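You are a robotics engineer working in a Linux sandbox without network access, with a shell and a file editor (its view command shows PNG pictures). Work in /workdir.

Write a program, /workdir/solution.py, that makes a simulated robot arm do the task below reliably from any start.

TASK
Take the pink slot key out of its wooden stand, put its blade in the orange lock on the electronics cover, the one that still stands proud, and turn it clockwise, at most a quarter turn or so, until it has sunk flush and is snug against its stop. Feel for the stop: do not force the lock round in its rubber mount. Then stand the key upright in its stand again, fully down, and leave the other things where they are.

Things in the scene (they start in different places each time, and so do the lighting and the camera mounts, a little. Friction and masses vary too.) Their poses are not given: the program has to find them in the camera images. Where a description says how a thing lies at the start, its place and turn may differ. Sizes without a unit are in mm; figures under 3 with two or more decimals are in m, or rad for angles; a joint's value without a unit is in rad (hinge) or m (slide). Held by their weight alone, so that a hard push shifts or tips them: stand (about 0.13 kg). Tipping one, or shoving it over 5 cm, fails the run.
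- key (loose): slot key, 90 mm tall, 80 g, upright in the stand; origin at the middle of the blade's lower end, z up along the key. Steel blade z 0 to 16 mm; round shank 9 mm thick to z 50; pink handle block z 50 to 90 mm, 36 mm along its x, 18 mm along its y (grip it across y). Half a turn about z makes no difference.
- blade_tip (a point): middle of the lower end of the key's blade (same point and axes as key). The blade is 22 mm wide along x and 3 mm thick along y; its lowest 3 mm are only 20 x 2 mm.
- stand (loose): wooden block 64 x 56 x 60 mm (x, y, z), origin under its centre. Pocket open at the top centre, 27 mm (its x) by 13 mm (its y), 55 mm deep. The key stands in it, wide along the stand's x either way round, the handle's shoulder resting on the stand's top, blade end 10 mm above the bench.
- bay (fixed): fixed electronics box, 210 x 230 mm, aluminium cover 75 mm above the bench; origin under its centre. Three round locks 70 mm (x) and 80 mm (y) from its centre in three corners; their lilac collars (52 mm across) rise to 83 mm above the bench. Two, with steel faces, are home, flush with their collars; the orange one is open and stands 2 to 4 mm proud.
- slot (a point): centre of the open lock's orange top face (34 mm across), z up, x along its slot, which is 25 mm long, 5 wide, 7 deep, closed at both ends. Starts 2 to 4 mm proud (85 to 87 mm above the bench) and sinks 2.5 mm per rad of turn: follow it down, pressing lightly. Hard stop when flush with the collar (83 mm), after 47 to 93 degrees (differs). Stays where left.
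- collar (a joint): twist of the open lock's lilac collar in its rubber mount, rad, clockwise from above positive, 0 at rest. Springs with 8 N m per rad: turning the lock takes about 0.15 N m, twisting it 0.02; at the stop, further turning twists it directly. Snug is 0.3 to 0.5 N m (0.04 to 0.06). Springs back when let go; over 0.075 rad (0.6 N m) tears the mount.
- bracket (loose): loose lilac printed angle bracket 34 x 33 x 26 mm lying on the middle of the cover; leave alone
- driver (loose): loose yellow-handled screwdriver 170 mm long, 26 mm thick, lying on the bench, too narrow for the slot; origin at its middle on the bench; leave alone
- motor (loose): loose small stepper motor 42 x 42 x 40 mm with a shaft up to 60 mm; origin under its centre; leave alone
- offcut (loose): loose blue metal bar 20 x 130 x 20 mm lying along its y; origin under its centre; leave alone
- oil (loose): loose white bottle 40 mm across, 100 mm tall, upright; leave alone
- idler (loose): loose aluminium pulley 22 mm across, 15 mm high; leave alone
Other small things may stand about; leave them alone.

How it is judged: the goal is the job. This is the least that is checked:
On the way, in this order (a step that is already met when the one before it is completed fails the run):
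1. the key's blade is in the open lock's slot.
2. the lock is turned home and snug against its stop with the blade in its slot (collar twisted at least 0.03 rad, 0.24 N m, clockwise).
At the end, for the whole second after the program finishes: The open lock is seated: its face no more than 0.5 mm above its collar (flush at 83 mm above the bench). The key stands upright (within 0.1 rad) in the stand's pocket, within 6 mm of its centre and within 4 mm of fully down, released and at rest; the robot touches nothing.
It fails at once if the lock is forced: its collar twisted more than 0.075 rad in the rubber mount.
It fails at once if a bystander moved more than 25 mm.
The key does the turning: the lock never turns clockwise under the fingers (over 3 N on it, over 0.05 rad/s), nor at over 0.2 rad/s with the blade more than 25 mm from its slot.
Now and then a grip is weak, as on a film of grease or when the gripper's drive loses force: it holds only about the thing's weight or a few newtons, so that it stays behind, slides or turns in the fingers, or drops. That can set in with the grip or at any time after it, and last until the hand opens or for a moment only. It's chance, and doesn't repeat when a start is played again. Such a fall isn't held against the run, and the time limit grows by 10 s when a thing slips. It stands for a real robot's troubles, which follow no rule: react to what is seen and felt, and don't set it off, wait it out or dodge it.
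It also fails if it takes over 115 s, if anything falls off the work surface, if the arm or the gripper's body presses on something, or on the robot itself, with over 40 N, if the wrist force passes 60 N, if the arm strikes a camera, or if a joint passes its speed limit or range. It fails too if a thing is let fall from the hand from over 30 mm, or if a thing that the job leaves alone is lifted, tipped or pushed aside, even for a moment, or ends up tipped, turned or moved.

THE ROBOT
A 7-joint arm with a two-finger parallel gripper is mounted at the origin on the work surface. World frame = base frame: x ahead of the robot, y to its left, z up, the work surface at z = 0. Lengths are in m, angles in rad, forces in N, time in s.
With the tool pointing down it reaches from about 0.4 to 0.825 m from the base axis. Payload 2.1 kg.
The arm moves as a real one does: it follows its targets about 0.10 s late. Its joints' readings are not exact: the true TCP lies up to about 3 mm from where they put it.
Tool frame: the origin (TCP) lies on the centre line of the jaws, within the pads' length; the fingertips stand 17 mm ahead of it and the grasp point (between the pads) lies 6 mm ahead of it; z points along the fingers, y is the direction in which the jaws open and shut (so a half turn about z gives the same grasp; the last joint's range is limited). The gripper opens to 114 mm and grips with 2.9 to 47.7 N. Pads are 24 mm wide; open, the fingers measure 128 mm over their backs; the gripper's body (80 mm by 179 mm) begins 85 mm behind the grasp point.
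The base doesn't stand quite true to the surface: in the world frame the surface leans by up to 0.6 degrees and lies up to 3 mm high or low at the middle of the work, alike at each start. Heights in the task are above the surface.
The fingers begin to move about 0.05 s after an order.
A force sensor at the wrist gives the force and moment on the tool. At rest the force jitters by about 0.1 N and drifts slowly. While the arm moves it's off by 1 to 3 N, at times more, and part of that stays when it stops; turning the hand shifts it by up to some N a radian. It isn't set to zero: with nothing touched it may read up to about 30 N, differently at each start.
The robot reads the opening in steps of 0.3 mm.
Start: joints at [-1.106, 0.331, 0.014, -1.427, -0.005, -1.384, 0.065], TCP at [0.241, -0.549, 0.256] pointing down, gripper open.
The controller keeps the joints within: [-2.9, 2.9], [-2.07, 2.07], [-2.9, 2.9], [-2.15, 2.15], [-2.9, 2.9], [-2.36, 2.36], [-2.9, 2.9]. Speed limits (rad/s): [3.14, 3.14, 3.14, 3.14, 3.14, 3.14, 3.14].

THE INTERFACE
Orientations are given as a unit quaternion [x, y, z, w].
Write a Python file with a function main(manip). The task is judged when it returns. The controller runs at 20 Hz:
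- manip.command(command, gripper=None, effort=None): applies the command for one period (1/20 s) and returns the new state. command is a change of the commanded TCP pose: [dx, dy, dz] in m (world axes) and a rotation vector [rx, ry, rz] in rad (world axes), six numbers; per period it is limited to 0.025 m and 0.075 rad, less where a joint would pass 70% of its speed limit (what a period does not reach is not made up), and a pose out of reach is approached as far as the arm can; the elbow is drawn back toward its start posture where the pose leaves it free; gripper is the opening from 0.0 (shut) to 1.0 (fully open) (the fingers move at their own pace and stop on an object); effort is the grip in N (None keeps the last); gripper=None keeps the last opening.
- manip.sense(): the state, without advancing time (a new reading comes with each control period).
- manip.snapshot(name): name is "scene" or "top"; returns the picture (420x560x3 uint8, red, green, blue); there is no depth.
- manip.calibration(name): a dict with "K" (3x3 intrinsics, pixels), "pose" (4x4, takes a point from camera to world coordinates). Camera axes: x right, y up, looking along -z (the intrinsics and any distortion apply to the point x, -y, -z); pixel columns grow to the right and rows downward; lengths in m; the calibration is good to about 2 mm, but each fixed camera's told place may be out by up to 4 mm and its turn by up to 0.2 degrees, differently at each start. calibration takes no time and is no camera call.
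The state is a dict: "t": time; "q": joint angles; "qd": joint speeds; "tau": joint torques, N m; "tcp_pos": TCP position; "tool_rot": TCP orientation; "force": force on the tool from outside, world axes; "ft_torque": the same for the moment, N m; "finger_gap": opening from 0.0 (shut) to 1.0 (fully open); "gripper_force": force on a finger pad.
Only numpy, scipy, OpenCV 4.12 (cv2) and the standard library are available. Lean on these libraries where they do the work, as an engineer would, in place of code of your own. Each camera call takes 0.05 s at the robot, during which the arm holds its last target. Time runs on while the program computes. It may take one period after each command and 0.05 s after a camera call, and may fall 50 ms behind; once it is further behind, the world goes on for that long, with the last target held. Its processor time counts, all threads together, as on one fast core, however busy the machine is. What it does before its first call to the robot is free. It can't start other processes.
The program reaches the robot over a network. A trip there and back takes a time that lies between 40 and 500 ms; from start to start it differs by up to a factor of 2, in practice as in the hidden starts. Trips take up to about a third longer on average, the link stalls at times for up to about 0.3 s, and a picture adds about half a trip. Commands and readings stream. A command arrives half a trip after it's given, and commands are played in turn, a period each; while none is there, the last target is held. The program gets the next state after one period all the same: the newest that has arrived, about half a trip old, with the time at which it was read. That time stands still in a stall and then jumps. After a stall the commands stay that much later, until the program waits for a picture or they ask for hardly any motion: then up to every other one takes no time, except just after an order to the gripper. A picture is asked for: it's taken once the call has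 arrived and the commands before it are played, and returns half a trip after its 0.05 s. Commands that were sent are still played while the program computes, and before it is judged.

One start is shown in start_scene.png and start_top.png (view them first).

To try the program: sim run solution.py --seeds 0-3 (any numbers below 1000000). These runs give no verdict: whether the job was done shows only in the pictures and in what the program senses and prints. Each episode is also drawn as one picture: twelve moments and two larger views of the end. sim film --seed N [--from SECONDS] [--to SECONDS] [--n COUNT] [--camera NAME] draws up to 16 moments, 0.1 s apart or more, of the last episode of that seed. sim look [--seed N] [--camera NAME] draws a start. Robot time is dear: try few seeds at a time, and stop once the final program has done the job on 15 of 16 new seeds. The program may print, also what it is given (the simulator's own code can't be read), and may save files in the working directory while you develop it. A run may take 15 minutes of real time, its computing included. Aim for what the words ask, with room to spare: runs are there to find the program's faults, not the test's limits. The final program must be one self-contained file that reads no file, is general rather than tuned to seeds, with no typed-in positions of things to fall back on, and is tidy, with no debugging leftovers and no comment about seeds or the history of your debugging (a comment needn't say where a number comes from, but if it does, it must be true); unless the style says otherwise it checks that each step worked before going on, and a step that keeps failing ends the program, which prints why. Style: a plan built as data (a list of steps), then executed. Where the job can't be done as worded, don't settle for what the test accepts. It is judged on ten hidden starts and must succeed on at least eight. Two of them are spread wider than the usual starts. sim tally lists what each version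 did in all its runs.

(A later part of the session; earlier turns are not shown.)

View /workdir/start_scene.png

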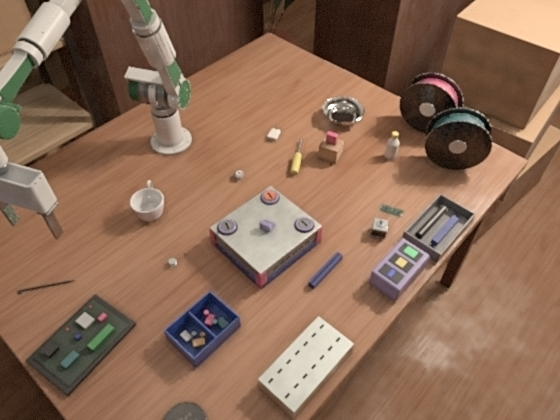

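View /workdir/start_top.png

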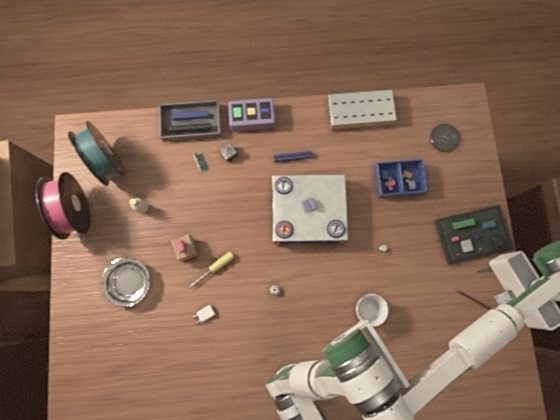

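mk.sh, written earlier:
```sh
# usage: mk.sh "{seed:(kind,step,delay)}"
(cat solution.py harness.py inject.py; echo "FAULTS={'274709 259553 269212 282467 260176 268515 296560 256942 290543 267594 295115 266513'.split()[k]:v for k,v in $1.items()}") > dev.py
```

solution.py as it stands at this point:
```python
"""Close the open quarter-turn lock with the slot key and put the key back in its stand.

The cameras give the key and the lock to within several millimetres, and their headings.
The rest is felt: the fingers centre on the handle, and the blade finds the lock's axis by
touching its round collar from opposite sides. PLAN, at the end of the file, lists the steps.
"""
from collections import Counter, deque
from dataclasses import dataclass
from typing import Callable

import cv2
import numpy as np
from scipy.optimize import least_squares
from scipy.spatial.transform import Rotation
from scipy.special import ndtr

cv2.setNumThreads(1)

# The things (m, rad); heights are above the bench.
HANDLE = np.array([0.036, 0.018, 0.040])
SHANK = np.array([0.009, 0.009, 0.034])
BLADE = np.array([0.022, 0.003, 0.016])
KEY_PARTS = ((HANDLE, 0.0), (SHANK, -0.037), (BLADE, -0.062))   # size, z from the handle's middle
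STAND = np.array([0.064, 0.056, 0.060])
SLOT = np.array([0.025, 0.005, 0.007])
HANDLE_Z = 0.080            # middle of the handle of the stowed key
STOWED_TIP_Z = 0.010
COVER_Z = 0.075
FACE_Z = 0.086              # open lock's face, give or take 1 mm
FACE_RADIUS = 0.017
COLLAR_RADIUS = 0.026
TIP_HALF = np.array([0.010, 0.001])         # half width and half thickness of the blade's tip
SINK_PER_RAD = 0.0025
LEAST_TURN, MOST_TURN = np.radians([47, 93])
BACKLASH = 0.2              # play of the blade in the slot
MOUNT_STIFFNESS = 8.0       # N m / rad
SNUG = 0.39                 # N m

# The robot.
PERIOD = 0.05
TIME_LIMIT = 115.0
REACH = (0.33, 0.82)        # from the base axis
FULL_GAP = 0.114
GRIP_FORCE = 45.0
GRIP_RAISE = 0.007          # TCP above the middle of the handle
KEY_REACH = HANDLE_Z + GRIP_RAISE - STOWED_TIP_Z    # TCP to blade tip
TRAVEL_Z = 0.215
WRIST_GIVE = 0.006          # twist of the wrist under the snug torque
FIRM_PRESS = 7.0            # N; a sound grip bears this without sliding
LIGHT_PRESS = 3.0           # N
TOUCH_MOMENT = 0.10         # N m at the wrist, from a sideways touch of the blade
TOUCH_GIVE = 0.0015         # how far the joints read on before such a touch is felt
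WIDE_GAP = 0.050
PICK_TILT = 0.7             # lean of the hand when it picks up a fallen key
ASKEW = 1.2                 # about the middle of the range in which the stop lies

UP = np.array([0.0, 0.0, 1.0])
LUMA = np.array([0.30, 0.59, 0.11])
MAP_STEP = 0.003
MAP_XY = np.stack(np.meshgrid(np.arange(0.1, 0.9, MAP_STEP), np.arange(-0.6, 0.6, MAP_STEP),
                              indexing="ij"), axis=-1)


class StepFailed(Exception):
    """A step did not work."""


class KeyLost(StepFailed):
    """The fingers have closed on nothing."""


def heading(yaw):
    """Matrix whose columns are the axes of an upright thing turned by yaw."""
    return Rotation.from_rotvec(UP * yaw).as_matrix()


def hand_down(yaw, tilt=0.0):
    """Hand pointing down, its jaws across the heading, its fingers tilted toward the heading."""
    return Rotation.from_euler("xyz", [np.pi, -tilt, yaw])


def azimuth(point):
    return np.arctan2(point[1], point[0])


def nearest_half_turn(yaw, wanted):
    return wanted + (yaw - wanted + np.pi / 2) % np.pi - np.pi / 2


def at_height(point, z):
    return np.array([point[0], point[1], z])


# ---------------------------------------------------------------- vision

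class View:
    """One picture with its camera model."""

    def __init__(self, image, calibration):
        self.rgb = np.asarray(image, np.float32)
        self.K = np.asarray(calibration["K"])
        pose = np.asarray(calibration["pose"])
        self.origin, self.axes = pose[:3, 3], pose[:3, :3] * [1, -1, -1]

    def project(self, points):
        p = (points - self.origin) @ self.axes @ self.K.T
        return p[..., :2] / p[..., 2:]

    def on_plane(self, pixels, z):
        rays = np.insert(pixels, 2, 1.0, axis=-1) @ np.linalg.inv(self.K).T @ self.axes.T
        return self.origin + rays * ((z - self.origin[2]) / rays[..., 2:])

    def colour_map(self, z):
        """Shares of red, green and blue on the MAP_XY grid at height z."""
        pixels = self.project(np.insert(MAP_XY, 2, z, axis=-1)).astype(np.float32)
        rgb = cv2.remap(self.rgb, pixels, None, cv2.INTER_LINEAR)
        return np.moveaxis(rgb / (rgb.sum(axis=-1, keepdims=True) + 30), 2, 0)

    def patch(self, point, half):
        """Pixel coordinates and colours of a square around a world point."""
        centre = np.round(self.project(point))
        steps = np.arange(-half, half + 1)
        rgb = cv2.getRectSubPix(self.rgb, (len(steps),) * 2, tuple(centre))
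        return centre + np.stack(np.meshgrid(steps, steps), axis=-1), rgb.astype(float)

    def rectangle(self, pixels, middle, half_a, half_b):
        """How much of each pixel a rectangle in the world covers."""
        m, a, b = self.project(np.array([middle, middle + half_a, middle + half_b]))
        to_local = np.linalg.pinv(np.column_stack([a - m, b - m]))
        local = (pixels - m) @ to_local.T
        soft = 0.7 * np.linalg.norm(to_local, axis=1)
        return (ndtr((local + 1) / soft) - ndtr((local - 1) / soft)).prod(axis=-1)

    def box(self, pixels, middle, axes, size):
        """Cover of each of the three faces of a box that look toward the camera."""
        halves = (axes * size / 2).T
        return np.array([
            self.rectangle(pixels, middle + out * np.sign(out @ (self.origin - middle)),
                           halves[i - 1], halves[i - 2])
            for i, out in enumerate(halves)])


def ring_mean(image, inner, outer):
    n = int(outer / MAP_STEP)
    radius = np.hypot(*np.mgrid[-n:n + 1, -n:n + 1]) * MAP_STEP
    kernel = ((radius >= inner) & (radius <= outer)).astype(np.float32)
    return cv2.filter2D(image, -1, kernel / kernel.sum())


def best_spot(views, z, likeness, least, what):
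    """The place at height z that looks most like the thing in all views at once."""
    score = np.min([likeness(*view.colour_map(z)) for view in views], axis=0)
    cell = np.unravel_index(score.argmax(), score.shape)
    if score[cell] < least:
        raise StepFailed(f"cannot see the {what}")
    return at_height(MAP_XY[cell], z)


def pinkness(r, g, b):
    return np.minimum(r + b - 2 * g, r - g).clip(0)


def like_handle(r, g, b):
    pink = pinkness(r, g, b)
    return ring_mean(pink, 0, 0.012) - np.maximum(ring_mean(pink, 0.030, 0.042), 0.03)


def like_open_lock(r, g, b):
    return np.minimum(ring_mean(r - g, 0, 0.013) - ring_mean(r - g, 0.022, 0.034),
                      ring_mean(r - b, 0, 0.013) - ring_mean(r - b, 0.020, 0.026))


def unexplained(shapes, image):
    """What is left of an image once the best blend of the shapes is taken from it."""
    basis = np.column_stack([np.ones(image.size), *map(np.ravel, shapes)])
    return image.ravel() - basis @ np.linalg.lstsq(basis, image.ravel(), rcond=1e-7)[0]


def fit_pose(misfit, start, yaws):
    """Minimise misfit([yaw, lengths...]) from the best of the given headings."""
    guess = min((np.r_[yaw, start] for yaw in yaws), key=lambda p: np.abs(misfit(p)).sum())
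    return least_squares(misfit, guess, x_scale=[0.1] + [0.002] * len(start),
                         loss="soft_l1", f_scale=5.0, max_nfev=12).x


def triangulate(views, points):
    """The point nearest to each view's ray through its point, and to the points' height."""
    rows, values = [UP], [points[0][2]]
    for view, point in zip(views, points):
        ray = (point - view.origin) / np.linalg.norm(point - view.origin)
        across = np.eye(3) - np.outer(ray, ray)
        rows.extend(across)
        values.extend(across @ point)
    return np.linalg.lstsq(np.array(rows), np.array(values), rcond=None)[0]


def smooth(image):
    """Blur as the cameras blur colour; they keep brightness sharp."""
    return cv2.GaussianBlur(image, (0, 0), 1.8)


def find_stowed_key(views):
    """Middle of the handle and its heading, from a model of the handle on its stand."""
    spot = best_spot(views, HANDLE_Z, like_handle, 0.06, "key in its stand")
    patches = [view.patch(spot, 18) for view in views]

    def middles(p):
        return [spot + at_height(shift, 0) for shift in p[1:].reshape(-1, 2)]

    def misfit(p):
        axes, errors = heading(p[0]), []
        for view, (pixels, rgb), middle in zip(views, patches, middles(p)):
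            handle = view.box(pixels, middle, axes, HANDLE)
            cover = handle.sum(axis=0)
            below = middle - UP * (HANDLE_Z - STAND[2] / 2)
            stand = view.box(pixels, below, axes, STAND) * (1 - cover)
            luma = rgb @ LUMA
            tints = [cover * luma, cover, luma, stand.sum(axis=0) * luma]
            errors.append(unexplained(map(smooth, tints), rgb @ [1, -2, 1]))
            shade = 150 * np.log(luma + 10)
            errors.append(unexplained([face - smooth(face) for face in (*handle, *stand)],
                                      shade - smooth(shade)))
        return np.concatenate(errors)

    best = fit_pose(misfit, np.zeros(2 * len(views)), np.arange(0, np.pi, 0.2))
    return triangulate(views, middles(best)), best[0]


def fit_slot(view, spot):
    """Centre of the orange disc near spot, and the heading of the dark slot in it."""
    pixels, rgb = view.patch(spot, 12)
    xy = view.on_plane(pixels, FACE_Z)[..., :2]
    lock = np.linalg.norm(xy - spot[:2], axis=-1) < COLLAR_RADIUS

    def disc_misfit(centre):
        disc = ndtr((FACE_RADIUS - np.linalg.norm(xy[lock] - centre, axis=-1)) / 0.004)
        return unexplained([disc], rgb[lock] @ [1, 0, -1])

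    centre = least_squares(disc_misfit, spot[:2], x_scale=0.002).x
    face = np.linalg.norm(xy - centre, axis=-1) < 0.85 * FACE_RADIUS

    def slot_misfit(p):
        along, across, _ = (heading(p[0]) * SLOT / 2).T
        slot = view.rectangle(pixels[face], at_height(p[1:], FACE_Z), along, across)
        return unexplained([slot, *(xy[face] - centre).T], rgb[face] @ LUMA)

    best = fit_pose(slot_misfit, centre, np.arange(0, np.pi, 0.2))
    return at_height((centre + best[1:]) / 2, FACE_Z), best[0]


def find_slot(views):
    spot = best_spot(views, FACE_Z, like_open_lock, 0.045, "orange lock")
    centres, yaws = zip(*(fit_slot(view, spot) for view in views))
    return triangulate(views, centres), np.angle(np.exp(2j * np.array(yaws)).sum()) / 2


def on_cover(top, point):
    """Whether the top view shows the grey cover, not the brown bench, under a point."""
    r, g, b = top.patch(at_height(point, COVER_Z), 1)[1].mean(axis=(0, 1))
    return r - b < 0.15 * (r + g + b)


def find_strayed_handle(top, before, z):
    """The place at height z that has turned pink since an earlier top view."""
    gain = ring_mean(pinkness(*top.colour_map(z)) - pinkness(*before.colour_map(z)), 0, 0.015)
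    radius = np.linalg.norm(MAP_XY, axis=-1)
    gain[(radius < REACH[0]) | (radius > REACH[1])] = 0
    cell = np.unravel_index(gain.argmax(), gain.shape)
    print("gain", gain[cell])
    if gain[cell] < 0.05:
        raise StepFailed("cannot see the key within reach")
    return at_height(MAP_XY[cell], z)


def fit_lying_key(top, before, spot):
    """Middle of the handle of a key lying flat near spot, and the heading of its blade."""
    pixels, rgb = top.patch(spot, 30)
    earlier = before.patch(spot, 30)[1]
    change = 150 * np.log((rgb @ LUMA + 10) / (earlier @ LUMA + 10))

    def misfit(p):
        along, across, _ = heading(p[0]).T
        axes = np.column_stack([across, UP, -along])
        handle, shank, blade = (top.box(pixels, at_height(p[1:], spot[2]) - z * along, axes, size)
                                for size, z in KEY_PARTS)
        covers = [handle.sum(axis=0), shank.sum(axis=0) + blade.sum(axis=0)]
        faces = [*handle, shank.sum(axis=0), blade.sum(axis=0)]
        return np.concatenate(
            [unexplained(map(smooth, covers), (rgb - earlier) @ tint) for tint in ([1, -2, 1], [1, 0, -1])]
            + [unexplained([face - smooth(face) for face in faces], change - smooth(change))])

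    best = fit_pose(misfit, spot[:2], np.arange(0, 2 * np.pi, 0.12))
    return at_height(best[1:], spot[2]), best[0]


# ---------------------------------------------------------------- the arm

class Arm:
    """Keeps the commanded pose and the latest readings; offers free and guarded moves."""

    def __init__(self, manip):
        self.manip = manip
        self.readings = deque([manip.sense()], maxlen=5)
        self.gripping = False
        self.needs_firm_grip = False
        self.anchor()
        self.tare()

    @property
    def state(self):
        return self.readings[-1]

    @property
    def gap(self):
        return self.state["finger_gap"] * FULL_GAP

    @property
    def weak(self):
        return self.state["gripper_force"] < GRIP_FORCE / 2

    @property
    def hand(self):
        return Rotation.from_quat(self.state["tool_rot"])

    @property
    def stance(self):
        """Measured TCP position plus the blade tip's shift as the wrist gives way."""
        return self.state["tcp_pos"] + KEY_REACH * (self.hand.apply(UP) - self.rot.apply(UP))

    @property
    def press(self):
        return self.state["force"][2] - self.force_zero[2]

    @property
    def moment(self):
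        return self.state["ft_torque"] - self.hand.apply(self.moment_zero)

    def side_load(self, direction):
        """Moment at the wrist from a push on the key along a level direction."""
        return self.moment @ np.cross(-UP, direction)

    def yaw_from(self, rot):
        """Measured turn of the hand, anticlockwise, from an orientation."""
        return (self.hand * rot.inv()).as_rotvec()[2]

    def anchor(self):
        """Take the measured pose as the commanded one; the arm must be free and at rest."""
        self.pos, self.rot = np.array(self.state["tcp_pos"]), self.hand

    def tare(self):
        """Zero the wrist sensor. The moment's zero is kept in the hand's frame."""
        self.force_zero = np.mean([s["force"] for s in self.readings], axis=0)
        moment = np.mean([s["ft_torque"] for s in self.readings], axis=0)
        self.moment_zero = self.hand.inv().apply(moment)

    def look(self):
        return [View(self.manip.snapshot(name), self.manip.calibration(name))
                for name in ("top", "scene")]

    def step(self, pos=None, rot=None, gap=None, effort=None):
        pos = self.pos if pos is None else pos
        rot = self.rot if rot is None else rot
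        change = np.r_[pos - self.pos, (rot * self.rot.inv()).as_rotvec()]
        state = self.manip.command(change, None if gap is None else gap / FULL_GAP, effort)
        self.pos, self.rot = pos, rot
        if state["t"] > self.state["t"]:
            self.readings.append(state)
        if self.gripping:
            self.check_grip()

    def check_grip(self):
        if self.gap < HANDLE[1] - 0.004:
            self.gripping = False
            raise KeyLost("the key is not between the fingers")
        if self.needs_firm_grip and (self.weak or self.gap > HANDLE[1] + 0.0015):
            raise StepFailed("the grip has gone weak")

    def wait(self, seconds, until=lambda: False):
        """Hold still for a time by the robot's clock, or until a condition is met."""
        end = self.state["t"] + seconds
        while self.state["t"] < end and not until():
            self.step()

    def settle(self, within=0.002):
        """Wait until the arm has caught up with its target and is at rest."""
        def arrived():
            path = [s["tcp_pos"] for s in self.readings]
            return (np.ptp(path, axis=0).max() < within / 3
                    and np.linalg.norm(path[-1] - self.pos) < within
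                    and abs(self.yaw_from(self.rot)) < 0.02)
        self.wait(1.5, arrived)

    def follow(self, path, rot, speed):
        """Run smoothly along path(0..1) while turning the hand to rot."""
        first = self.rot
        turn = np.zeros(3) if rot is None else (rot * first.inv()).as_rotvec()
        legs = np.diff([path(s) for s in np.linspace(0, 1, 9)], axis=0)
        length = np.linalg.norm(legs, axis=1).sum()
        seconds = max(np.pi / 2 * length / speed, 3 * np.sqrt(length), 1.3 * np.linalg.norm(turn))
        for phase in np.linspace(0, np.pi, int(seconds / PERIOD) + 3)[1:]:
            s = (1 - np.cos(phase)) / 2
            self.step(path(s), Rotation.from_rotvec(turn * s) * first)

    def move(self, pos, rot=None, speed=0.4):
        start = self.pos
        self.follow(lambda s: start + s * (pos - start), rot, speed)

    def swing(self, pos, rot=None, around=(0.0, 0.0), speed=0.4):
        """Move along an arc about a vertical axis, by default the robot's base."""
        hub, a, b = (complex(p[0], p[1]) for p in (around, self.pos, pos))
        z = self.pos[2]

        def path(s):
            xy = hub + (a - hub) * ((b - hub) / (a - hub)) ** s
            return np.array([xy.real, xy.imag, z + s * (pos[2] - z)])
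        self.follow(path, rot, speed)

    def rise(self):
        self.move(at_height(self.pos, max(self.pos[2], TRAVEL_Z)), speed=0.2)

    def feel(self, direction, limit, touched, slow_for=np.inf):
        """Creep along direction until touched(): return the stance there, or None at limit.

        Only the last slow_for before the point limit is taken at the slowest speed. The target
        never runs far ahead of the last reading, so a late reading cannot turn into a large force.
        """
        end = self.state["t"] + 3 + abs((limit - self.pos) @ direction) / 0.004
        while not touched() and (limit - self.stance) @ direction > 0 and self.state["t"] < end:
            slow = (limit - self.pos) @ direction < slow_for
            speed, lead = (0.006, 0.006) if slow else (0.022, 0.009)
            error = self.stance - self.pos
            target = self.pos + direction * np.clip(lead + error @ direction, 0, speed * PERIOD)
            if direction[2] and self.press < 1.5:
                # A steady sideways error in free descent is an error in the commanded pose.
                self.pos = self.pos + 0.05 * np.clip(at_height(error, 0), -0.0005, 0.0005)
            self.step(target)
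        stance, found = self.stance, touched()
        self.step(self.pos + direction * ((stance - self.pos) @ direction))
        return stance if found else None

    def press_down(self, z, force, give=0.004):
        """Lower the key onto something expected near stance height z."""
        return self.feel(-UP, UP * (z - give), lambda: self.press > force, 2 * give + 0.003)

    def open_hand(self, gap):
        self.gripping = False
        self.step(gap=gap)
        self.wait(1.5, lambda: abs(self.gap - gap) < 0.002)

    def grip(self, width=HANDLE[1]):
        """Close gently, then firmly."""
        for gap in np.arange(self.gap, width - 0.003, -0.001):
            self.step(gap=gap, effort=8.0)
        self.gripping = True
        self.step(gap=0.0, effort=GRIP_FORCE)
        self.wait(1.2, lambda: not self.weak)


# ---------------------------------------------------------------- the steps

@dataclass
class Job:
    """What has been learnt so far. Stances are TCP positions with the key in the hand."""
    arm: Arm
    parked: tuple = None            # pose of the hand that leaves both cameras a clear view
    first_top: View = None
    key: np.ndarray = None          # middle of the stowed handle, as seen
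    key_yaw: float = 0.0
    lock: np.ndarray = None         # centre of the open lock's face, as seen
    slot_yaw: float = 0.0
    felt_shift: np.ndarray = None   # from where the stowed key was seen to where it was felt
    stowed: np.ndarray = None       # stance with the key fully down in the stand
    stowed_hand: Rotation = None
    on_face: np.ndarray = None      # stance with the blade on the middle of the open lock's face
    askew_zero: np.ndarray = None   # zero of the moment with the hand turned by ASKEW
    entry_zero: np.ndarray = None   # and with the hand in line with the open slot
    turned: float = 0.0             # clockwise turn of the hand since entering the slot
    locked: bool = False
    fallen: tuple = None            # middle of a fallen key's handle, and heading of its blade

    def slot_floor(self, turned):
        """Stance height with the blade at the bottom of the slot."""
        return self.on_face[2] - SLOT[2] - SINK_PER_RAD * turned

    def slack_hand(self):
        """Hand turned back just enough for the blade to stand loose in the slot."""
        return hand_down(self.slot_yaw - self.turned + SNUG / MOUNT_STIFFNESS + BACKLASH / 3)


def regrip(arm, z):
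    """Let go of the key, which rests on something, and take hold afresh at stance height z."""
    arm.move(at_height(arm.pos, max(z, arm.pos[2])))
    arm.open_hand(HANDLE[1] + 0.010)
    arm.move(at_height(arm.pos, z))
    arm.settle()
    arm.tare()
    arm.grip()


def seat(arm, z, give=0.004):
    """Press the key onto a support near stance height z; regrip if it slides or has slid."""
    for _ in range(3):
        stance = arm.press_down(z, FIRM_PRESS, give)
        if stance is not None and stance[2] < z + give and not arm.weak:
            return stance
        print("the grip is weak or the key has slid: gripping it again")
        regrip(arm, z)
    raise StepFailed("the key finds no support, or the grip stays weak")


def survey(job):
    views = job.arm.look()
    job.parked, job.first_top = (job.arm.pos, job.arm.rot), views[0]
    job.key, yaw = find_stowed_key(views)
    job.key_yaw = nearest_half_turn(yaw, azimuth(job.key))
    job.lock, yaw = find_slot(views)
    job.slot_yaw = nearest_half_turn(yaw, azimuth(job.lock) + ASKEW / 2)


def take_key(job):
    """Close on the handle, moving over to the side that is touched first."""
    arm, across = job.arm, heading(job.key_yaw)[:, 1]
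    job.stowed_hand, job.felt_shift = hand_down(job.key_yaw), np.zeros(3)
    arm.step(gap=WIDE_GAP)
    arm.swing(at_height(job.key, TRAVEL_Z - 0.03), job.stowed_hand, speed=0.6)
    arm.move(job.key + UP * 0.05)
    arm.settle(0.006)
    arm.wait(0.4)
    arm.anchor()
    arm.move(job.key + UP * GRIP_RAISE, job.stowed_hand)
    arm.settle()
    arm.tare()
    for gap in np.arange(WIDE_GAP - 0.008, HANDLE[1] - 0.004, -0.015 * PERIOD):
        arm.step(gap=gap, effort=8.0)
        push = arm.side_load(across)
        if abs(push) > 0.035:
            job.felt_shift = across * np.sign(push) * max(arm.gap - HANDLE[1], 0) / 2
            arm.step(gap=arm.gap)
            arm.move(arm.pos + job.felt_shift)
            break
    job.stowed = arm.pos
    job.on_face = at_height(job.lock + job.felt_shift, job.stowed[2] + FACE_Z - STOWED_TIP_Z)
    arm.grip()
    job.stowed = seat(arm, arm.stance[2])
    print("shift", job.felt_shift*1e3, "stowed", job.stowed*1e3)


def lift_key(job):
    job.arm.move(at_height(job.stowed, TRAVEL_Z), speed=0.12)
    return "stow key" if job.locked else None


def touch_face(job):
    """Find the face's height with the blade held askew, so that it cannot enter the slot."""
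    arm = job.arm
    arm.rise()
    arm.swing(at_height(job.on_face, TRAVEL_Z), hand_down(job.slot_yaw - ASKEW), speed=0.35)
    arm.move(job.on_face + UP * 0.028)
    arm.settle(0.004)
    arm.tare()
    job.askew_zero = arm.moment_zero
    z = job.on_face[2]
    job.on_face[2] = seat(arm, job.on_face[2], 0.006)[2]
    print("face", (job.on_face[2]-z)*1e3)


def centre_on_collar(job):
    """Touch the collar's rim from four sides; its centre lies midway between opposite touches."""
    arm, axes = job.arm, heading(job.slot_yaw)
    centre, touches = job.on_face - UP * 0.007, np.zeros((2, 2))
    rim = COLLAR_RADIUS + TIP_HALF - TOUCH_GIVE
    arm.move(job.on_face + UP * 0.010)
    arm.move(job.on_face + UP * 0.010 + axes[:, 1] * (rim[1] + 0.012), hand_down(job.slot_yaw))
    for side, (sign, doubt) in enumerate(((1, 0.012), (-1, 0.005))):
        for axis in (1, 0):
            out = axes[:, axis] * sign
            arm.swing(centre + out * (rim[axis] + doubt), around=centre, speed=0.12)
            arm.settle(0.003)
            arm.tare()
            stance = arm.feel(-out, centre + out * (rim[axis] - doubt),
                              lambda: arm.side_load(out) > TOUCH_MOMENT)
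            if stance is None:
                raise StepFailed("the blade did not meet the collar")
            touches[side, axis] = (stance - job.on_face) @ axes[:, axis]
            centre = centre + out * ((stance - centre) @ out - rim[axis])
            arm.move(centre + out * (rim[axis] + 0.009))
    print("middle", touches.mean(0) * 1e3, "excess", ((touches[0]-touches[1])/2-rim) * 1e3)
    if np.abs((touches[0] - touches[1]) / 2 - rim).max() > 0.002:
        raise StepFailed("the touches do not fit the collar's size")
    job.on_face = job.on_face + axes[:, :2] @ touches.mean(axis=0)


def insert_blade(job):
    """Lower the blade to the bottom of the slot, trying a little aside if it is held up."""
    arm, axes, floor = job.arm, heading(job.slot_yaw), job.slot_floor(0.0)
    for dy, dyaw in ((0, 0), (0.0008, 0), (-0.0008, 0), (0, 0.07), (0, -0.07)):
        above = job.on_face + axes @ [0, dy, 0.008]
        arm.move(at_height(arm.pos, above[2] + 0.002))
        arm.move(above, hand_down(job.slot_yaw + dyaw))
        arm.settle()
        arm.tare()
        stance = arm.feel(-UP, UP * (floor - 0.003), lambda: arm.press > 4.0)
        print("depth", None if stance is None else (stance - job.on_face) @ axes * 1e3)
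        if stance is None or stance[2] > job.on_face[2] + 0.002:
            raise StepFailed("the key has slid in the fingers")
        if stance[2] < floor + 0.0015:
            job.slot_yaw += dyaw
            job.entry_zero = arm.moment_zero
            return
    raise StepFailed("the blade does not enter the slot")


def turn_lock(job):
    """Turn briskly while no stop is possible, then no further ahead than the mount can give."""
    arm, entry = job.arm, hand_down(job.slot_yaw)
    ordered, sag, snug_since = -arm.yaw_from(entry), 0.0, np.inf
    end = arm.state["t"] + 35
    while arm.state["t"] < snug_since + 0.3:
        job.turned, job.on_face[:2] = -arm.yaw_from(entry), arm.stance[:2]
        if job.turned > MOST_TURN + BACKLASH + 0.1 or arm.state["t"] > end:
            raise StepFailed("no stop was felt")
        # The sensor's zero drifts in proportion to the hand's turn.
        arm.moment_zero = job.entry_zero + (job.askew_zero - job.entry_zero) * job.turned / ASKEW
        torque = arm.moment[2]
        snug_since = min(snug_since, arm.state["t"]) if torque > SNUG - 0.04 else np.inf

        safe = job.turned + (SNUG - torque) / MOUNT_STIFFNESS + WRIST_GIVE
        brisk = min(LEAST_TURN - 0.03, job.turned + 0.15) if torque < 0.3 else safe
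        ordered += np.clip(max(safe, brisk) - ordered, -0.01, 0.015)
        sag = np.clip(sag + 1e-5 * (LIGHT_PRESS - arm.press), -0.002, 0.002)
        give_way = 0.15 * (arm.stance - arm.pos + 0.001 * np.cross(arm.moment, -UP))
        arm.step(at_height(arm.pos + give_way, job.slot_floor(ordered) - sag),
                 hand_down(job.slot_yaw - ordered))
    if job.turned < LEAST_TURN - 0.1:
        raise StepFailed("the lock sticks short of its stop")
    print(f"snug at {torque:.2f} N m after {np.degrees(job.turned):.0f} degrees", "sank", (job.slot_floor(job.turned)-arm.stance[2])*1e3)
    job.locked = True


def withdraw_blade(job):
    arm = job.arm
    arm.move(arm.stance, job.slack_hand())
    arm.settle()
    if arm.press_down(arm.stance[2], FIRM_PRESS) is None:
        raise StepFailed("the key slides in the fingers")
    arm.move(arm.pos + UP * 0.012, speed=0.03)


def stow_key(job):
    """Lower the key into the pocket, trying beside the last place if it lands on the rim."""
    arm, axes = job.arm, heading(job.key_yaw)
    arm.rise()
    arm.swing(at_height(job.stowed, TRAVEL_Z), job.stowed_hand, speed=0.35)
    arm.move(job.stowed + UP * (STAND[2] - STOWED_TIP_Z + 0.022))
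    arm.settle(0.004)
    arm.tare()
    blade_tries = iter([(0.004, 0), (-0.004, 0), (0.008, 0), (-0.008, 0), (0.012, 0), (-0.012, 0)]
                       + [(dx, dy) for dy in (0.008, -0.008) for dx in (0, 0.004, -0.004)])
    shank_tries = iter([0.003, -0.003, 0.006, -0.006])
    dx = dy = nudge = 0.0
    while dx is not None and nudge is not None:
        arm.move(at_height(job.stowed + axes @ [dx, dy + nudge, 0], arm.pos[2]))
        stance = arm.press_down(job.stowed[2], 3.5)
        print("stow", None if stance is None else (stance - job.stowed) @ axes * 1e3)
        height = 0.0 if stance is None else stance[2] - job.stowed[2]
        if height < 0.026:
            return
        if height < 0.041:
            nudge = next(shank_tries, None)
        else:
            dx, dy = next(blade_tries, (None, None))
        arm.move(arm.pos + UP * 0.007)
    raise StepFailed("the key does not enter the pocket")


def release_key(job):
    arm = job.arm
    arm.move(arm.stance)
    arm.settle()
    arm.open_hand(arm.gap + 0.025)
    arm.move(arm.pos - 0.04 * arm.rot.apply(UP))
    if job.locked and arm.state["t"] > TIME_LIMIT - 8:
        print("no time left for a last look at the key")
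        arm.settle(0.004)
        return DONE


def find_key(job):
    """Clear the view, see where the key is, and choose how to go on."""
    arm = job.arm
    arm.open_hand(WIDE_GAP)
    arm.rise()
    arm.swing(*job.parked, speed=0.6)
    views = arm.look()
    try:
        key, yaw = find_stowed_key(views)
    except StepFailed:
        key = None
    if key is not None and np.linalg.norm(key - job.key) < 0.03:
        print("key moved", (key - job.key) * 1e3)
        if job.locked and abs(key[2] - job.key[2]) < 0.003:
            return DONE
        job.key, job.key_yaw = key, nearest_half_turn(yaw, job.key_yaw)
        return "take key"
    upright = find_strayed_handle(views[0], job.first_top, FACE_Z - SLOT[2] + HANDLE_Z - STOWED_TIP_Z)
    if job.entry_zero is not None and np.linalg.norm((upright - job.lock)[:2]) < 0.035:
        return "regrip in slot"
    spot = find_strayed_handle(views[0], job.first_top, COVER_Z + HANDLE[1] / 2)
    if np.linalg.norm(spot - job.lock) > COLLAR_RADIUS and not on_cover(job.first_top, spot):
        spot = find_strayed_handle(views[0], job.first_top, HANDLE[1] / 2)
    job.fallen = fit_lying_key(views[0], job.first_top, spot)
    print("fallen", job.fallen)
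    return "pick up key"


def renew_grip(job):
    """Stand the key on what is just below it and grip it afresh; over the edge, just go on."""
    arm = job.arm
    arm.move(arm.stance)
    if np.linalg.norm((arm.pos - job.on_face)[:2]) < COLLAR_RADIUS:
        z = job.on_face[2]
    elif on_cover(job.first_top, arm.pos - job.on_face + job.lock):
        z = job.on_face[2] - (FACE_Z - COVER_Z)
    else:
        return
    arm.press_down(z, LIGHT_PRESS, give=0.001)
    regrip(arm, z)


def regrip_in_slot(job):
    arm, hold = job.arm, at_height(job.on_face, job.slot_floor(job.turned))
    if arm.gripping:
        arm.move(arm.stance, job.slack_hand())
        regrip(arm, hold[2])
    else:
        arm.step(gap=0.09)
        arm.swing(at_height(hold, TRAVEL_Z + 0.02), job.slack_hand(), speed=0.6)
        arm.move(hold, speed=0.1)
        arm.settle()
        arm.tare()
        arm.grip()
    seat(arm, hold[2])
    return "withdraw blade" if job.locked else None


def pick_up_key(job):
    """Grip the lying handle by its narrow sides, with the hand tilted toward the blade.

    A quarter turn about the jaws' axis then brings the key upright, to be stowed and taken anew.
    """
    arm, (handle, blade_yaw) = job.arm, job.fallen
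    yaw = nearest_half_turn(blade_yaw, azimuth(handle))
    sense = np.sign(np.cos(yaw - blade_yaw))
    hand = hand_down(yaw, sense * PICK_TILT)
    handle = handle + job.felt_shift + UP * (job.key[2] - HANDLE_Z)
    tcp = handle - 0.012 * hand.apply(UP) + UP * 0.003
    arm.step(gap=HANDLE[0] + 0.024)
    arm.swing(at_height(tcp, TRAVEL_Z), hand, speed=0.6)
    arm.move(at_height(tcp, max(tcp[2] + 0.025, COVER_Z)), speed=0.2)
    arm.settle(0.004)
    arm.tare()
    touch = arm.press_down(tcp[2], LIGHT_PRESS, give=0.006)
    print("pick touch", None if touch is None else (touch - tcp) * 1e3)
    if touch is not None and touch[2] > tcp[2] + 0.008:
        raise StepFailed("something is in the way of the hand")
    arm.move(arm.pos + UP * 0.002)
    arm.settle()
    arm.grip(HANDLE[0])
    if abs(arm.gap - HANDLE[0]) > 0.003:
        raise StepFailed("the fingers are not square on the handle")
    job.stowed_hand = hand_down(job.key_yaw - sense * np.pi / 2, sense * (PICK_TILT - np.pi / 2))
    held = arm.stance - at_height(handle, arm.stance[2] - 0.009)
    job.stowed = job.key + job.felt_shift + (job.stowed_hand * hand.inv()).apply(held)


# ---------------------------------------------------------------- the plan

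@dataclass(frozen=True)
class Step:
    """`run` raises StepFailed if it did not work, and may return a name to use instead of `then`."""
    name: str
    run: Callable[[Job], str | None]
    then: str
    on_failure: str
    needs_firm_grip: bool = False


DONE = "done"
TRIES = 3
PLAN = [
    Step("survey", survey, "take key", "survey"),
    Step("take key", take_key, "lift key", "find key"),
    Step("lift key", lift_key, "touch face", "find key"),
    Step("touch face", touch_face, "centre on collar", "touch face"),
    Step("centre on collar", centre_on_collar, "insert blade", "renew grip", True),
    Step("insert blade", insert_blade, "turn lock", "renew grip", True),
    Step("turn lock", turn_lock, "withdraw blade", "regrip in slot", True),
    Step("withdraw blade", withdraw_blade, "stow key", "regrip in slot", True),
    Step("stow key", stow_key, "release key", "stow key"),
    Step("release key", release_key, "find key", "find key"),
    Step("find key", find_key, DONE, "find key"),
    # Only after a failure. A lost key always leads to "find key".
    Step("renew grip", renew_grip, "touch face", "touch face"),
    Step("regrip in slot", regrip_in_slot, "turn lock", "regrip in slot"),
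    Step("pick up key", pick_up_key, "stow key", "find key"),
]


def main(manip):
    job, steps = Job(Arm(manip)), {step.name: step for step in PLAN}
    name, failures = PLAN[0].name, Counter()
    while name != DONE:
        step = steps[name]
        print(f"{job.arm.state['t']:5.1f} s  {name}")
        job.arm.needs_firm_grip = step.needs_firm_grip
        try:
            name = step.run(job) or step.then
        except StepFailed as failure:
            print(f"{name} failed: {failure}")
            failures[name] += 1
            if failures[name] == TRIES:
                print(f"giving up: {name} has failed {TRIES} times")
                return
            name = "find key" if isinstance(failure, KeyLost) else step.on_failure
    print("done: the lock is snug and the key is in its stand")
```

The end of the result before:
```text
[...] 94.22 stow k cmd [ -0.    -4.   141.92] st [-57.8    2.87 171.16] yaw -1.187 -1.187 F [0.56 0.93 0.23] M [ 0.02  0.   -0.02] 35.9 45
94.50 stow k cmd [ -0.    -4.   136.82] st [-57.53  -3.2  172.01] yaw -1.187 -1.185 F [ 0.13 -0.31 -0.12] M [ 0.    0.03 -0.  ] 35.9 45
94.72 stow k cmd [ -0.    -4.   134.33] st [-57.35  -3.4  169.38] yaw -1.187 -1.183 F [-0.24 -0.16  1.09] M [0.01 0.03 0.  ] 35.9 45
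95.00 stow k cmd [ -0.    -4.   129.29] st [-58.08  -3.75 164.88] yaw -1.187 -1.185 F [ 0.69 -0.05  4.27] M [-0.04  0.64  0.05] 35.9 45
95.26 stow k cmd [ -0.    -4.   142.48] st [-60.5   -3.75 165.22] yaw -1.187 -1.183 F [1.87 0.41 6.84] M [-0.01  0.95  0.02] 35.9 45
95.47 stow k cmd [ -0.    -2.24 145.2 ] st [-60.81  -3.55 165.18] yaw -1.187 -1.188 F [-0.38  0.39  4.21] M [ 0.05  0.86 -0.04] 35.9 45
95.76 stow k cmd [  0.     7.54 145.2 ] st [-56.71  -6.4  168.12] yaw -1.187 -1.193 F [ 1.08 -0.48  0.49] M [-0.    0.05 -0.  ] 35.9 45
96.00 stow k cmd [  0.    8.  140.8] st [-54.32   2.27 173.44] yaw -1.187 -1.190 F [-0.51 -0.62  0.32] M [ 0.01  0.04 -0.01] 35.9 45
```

```bash
cd /workdir; python3 - <<'E'
s=open('solution.py').read()
def rep(a,b,n=1):
    global s
    assert a in s,a
    s=s.replace(a,b,n)
rep('''        """Run smoothly along path(0..1) while turning the hand to rot."""
        first = self.rot
        turn = np.zeros(3) if rot is None else (rot * first.inv()).as_rotvec()
''','''        """Run smoothly along path(0..1), turning the hand to rot the way the wrist's range allows."""
        first, rot = self.rot, self.rot if rot is None else rot
        spin = UP * (wrist_yaw(path(1), rot) - wrist_yaw(path(0), first))
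        tilt = (Rotation.from_rotvec(-spin) * rot * first.inv()).as_rotvec()
''')
rep('''        seconds = max(np.pi / 2 * length / speed, 3 * np.sqrt(length), 1.3 * np.linalg.norm(turn))
''','''        angle = np.linalg.norm(spin + tilt)
        seconds = max(np.pi / 2 * length / speed, 3 * np.sqrt(length), 1.3 * angle)
''')
rep("Rotation.from_rotvec(turn * s) * first)","Rotation.from_rotvec(spin * s) * Rotation.from_rotvec(tilt * s) * first)")
rep('''def nearest_half_turn(''','''def wrist_yaw(pos, rot):
    """The hand's heading, counted within half a turn of the arm's own heading at pos."""
    return azimuth(pos) + azimuth(heading(-azimuth(pos)) @ rot.apply([1, 0, 0]))


def nearest_half_turn(''')
rep("azimuth(job.lock) + ASKEW / 2)","azimuth(job.lock) + (MOST_TURN + BACKLASH) / 2)")
rep('''        return self.feel(-UP, UP * (z - give), lambda: self.press > force, 2 * give + 0.003)
''','''        def stopped():
            sinking = self.readings[-2]["tcp_pos"][2] - self.state["tcp_pos"][2]
            return self.press > force and sinking < 0.0002
        return self.feel(-UP, UP * (z - give), stopped, 2 * give + 0.003)
''')
rep('''def find_strayed_handle(top, before, z):
    """The place at height z that has turned pink since an earlier top view."""
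    gain = ring_mean(pinkness(*top.colour_map(z)) - pinkness(*before.colour_map(z)), 0, 0.015)
''','''def find_strayed_handle(views, earlier, z):
    """The place in reach at height z that has turned pink since the earlier views, or None."""
    gain = np.min([ring_mean(pinkness(*now.colour_map(z)) - pinkness(*then.colour_map(z)), 0, 0.015)
                   for now, then in zip(views, earlier)], axis=0)
''')
rep('''    if gain[cell] < 0.05:
        raise StepFailed("cannot see the key within reach")
    return at_height(MAP_XY[cell], z)
''','''    return at_height(MAP_XY[cell], z) if gain[cell] > 0.06 else None
''')
rep("    first_top: View = None\n","    first_views: list = None        # from the top and from the side\n")
rep("job.parked, job.first_top = (job.arm.pos, job.arm.rot), views[0]","job.parked, job.first_views = (job.arm.pos, job.arm.rot), views")
rep("on_cover(job.first_top, arm.pos","on_cover(job.first_views[0], arm.pos")
a=s.index("    upright = find_strayed"); b=s.index('    print("fallen"')
s=s[:a]+'''    spot = find_strayed_handle(views, job.first_views, FACE_Z - SLOT[2] + HANDLE_Z - STOWED_TIP_Z)
    if spot is not None and np.linalg.norm((spot - job.lock)[:2]) < 0.04:
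        if job.entry_zero is None:
            raise StepFailed("the key stands on the lock, but was not put in its slot")
        return "regrip in slot"
    top, first_top = views[0], job.first_views[0]
    spot = find_strayed_handle([top], [first_top], COVER_Z + HANDLE[1] / 2)
    if spot is None:
        raise StepFailed("cannot see the key within reach")
    if np.linalg.norm(spot - job.lock) > COLLAR_RADIUS and not on_cover(first_top, spot):
        spot = top.on_plane(top.project(spot), HANDLE[1] / 2)
    job.fallen = fit_lying_key(top, first_top, spot)
'''+s[b:]
rep('''    if job.locked and arm.state["t"] > TIME_LIMIT - 8:
''','''    if not job.locked:
        arm.move(at_height(arm.pos, TRAVEL_Z - 0.03), hand_down(job.key_yaw))
        return "take key"
    if arm.state["t"] > TIME_LIMIT - 8:
''')
rep("iter([0.003, -0.003, 0.006, -0.006])","iter([0.0025, -0.0025, 0.0045, -0.0045])")
rep("    job.stowed = job.key + job.felt_shift + (job","    job.stowed = job.key + job.felt_shift + (job")
rep("    held = arm.stance - at_height(handle, arm.stance[2] - 0.009)\n","    held = arm.stance - at_height(handle, arm.stance[2] - 0.011)\n")
open('solution.py','w').write(s)
s=open('inject.py').read()
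rep("            else:\n                g=","""            elif kind=='grease':
                g=(0.168 if st['k']<=30 else 0.0); st['on']=st['k']<=45
                r=dict(raw(c,g,e)); r['gripper_force']=45.; return r
            else:
                g=""")
open('inject.py','w').write(s)
E
sh mk.sh "{5:('drop','touch face',0.9),9:('drop','stow key',0.2),11:('grease','withdraw blade',1.3)}"; sim run dev.py --seeds 5,9,11
```

```text
seed 5: stopped at 115.01 s: out of time (115.01 s, 1.02 s of it while the program computed)
  peaks (forces smoothed over 0.04 s; joint_speed as a share of its limit): {'wrist_N': 16.07, 'joint_speed': 0.79}
  printed:
    log 268515
      0.0 s  survey
      0.0 s  take key
    shift [0. 0. 0.] stowed [444.89 334.17  86.76]
     13.1 s  lift key
     14.8 s  touch face
    INJECT drop 15.6667
    touch face failed: the key is not between the fingers
     16.5 s  find key
    gain 0.011302006
    gain 0.1434984
    fallen (array([0.61, 0.14, 0.01]), np.float64(1.886396802712448))
     20.2 s  pick up key
    pick touch [0.07 0.04 1.32]
     34.9 s  stow key
    stow [ 0.58  0.9  36.11]
    stow [ 1.94  3.56 36.18]
    stow [ 2.24 -2.72 36.22]
    stow [ 1.46  5.61 36.19]
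    stow [ 1.76 -4.32 36.31]
    stow key failed: the key does not enter the pocket
     52.1 s  stow key
    stow [0.22 0.58 1.69]
     60.3 s  release key
     64.3 s  take key
    shift [0. 0. 0.] stowed [443.39 335.95  88.08]
     72.8 s  lift key
     74.6 s  touch face
    face 1.5343118771623532
     81.4 s  centre on collar
    middle [-0.82 -2.93] excess [0.24 0.71]
     99.7 s  insert blade
    depth [-0.01  0.04 -6.86]
    105.5 s  turn lock
seed 9: ran (113.92 s, 1.01 s of it while the program computed)
  peaks (forces smoothed over 0.04 s; joint_speed as a share of its limit): {'wrist_N': 12.35, 'joint_speed': 0.55}
  printed:
    log 267594
      0.0 s  survey
      0.0 s  take key
    shift [0. 0. 0.] stowed [613.78 188.82  90.65]
     10.9 s  lift key
     12.6 s  touch face
    the grip is weak or the key has slid: gripping it again
    face 0.3344702070619543
     23.1 s  centre on collar
    middle [ 1.02 -1.17] excess [0.12 0.41]
     40.6 s  insert blade
    depth [-0.02  0.14 -6.85]
     45.5 s  turn lock
    snug at 0.38 N m after 77 degrees sank -0.7182265655861497
     57.8 s  withdraw blade
     60.3 s  stow key
    INJECT drop 60.425
    stow key failed: the key is not between the fingers
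     61.2 s  find key
    gain 0.008499884
    gain 0.14572006
    fallen (array([0.43, 0.07, 0.01]), np.float64(2.265626918640904))
     64.5 s  pick up key
    pick touch [ 0.01  0.05 -2.58]
     78.2 s  stow key
    stow [ 0.36  0.43 36.09]
    stow [ 1.18  2.11 36.39]
    stow [ 1.48 -3.33 36.55]
    stow [ 0.56  6.14 36.54]
    stow [ 0.9  -5.38 36.66]
    stow key failed: the key does not enter the pocket
     95.1 s  stow key
    stow [ 0.37  0.78 51.63]
    stow [ 5.22  0.05 50.93]
    stow [-3.38  0.5  47.73]
    stow [ 8.77  1.37 51.75]
    stow [-7.82  0.36  1.81]
    110.2 s  release key
    no time left for a last look at the key
    done: the lock is snug and the key is in its stand
seed 11: ran (94.94 s, 2.52 s of it while the program computed)
  peaks (forces smoothed over 0.04 s; joint_speed as a share of its limit): {'wrist_N': 17.77, 'joint_speed': 0.7}
  printed:
    log 266513
      0.0 s  survey
      0.0 s  take key
    shift [0. 0. 0.] stowed [487.12 139.72  87.07]
     11.4 s  lift key
     13.1 s  touch face
    face 0.26933694364733585
     21.2 s  centre on collar
    middle [-1.96  5.87] excess [ 0.81 -0.2 ]
     38.4 s  insert blade
    depth [-0.06 -0.06 -6.84]
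     43.4 s  turn lock
    snug at 0.37 N m after 87 degrees sank -0.8202234371824657
     57.9 s  withdraw blade
    INJECT grease 59.1667
     59.4 s  stow key
    stow key failed: the key is not between the fingers
     61.1 s  find key
    gain 0.010677449
    gain 0.15230672
    fallen (array([ 0.36, -0.43,  0.01]), np.float64(4.885009620925828))
     64.7 s  pick up key
    pick touch [ 0.95 -0.86 22.91]
    pick up key failed: something is in the way of the hand
     71.9 s  find key
    gain 0.010781288
    gain 0.15175527
    fallen (array([ 0.36, -0.43,  0.01]), np.float64(4.885882942323018))
     75.1 s  pick up key
    pick touch [ 0.88 -1.5  22.8 ]
    pick up key failed: something is in the way of the hand
     82.5 s  find key
    gain 0.010175461
    gain 0.15248369
    fallen (array([ 0.36, -0.43,  0.01]), np.float64(4.886086036343218))
     85.9 s  pick up key
    pick touch [ 0.74 -2.64 22.06]
    pick up key failed: something is in the way of the hand
    giving up: pick up key has failed 3 times
seed 5 drawn, picture: /workdir/pics/film_34_5.png
seed 9 drawn, picture: /workdir/pics/film_34_9.png
seed 11 drawn, picture: /workdir/pics/film_34_11.png
3 run
```

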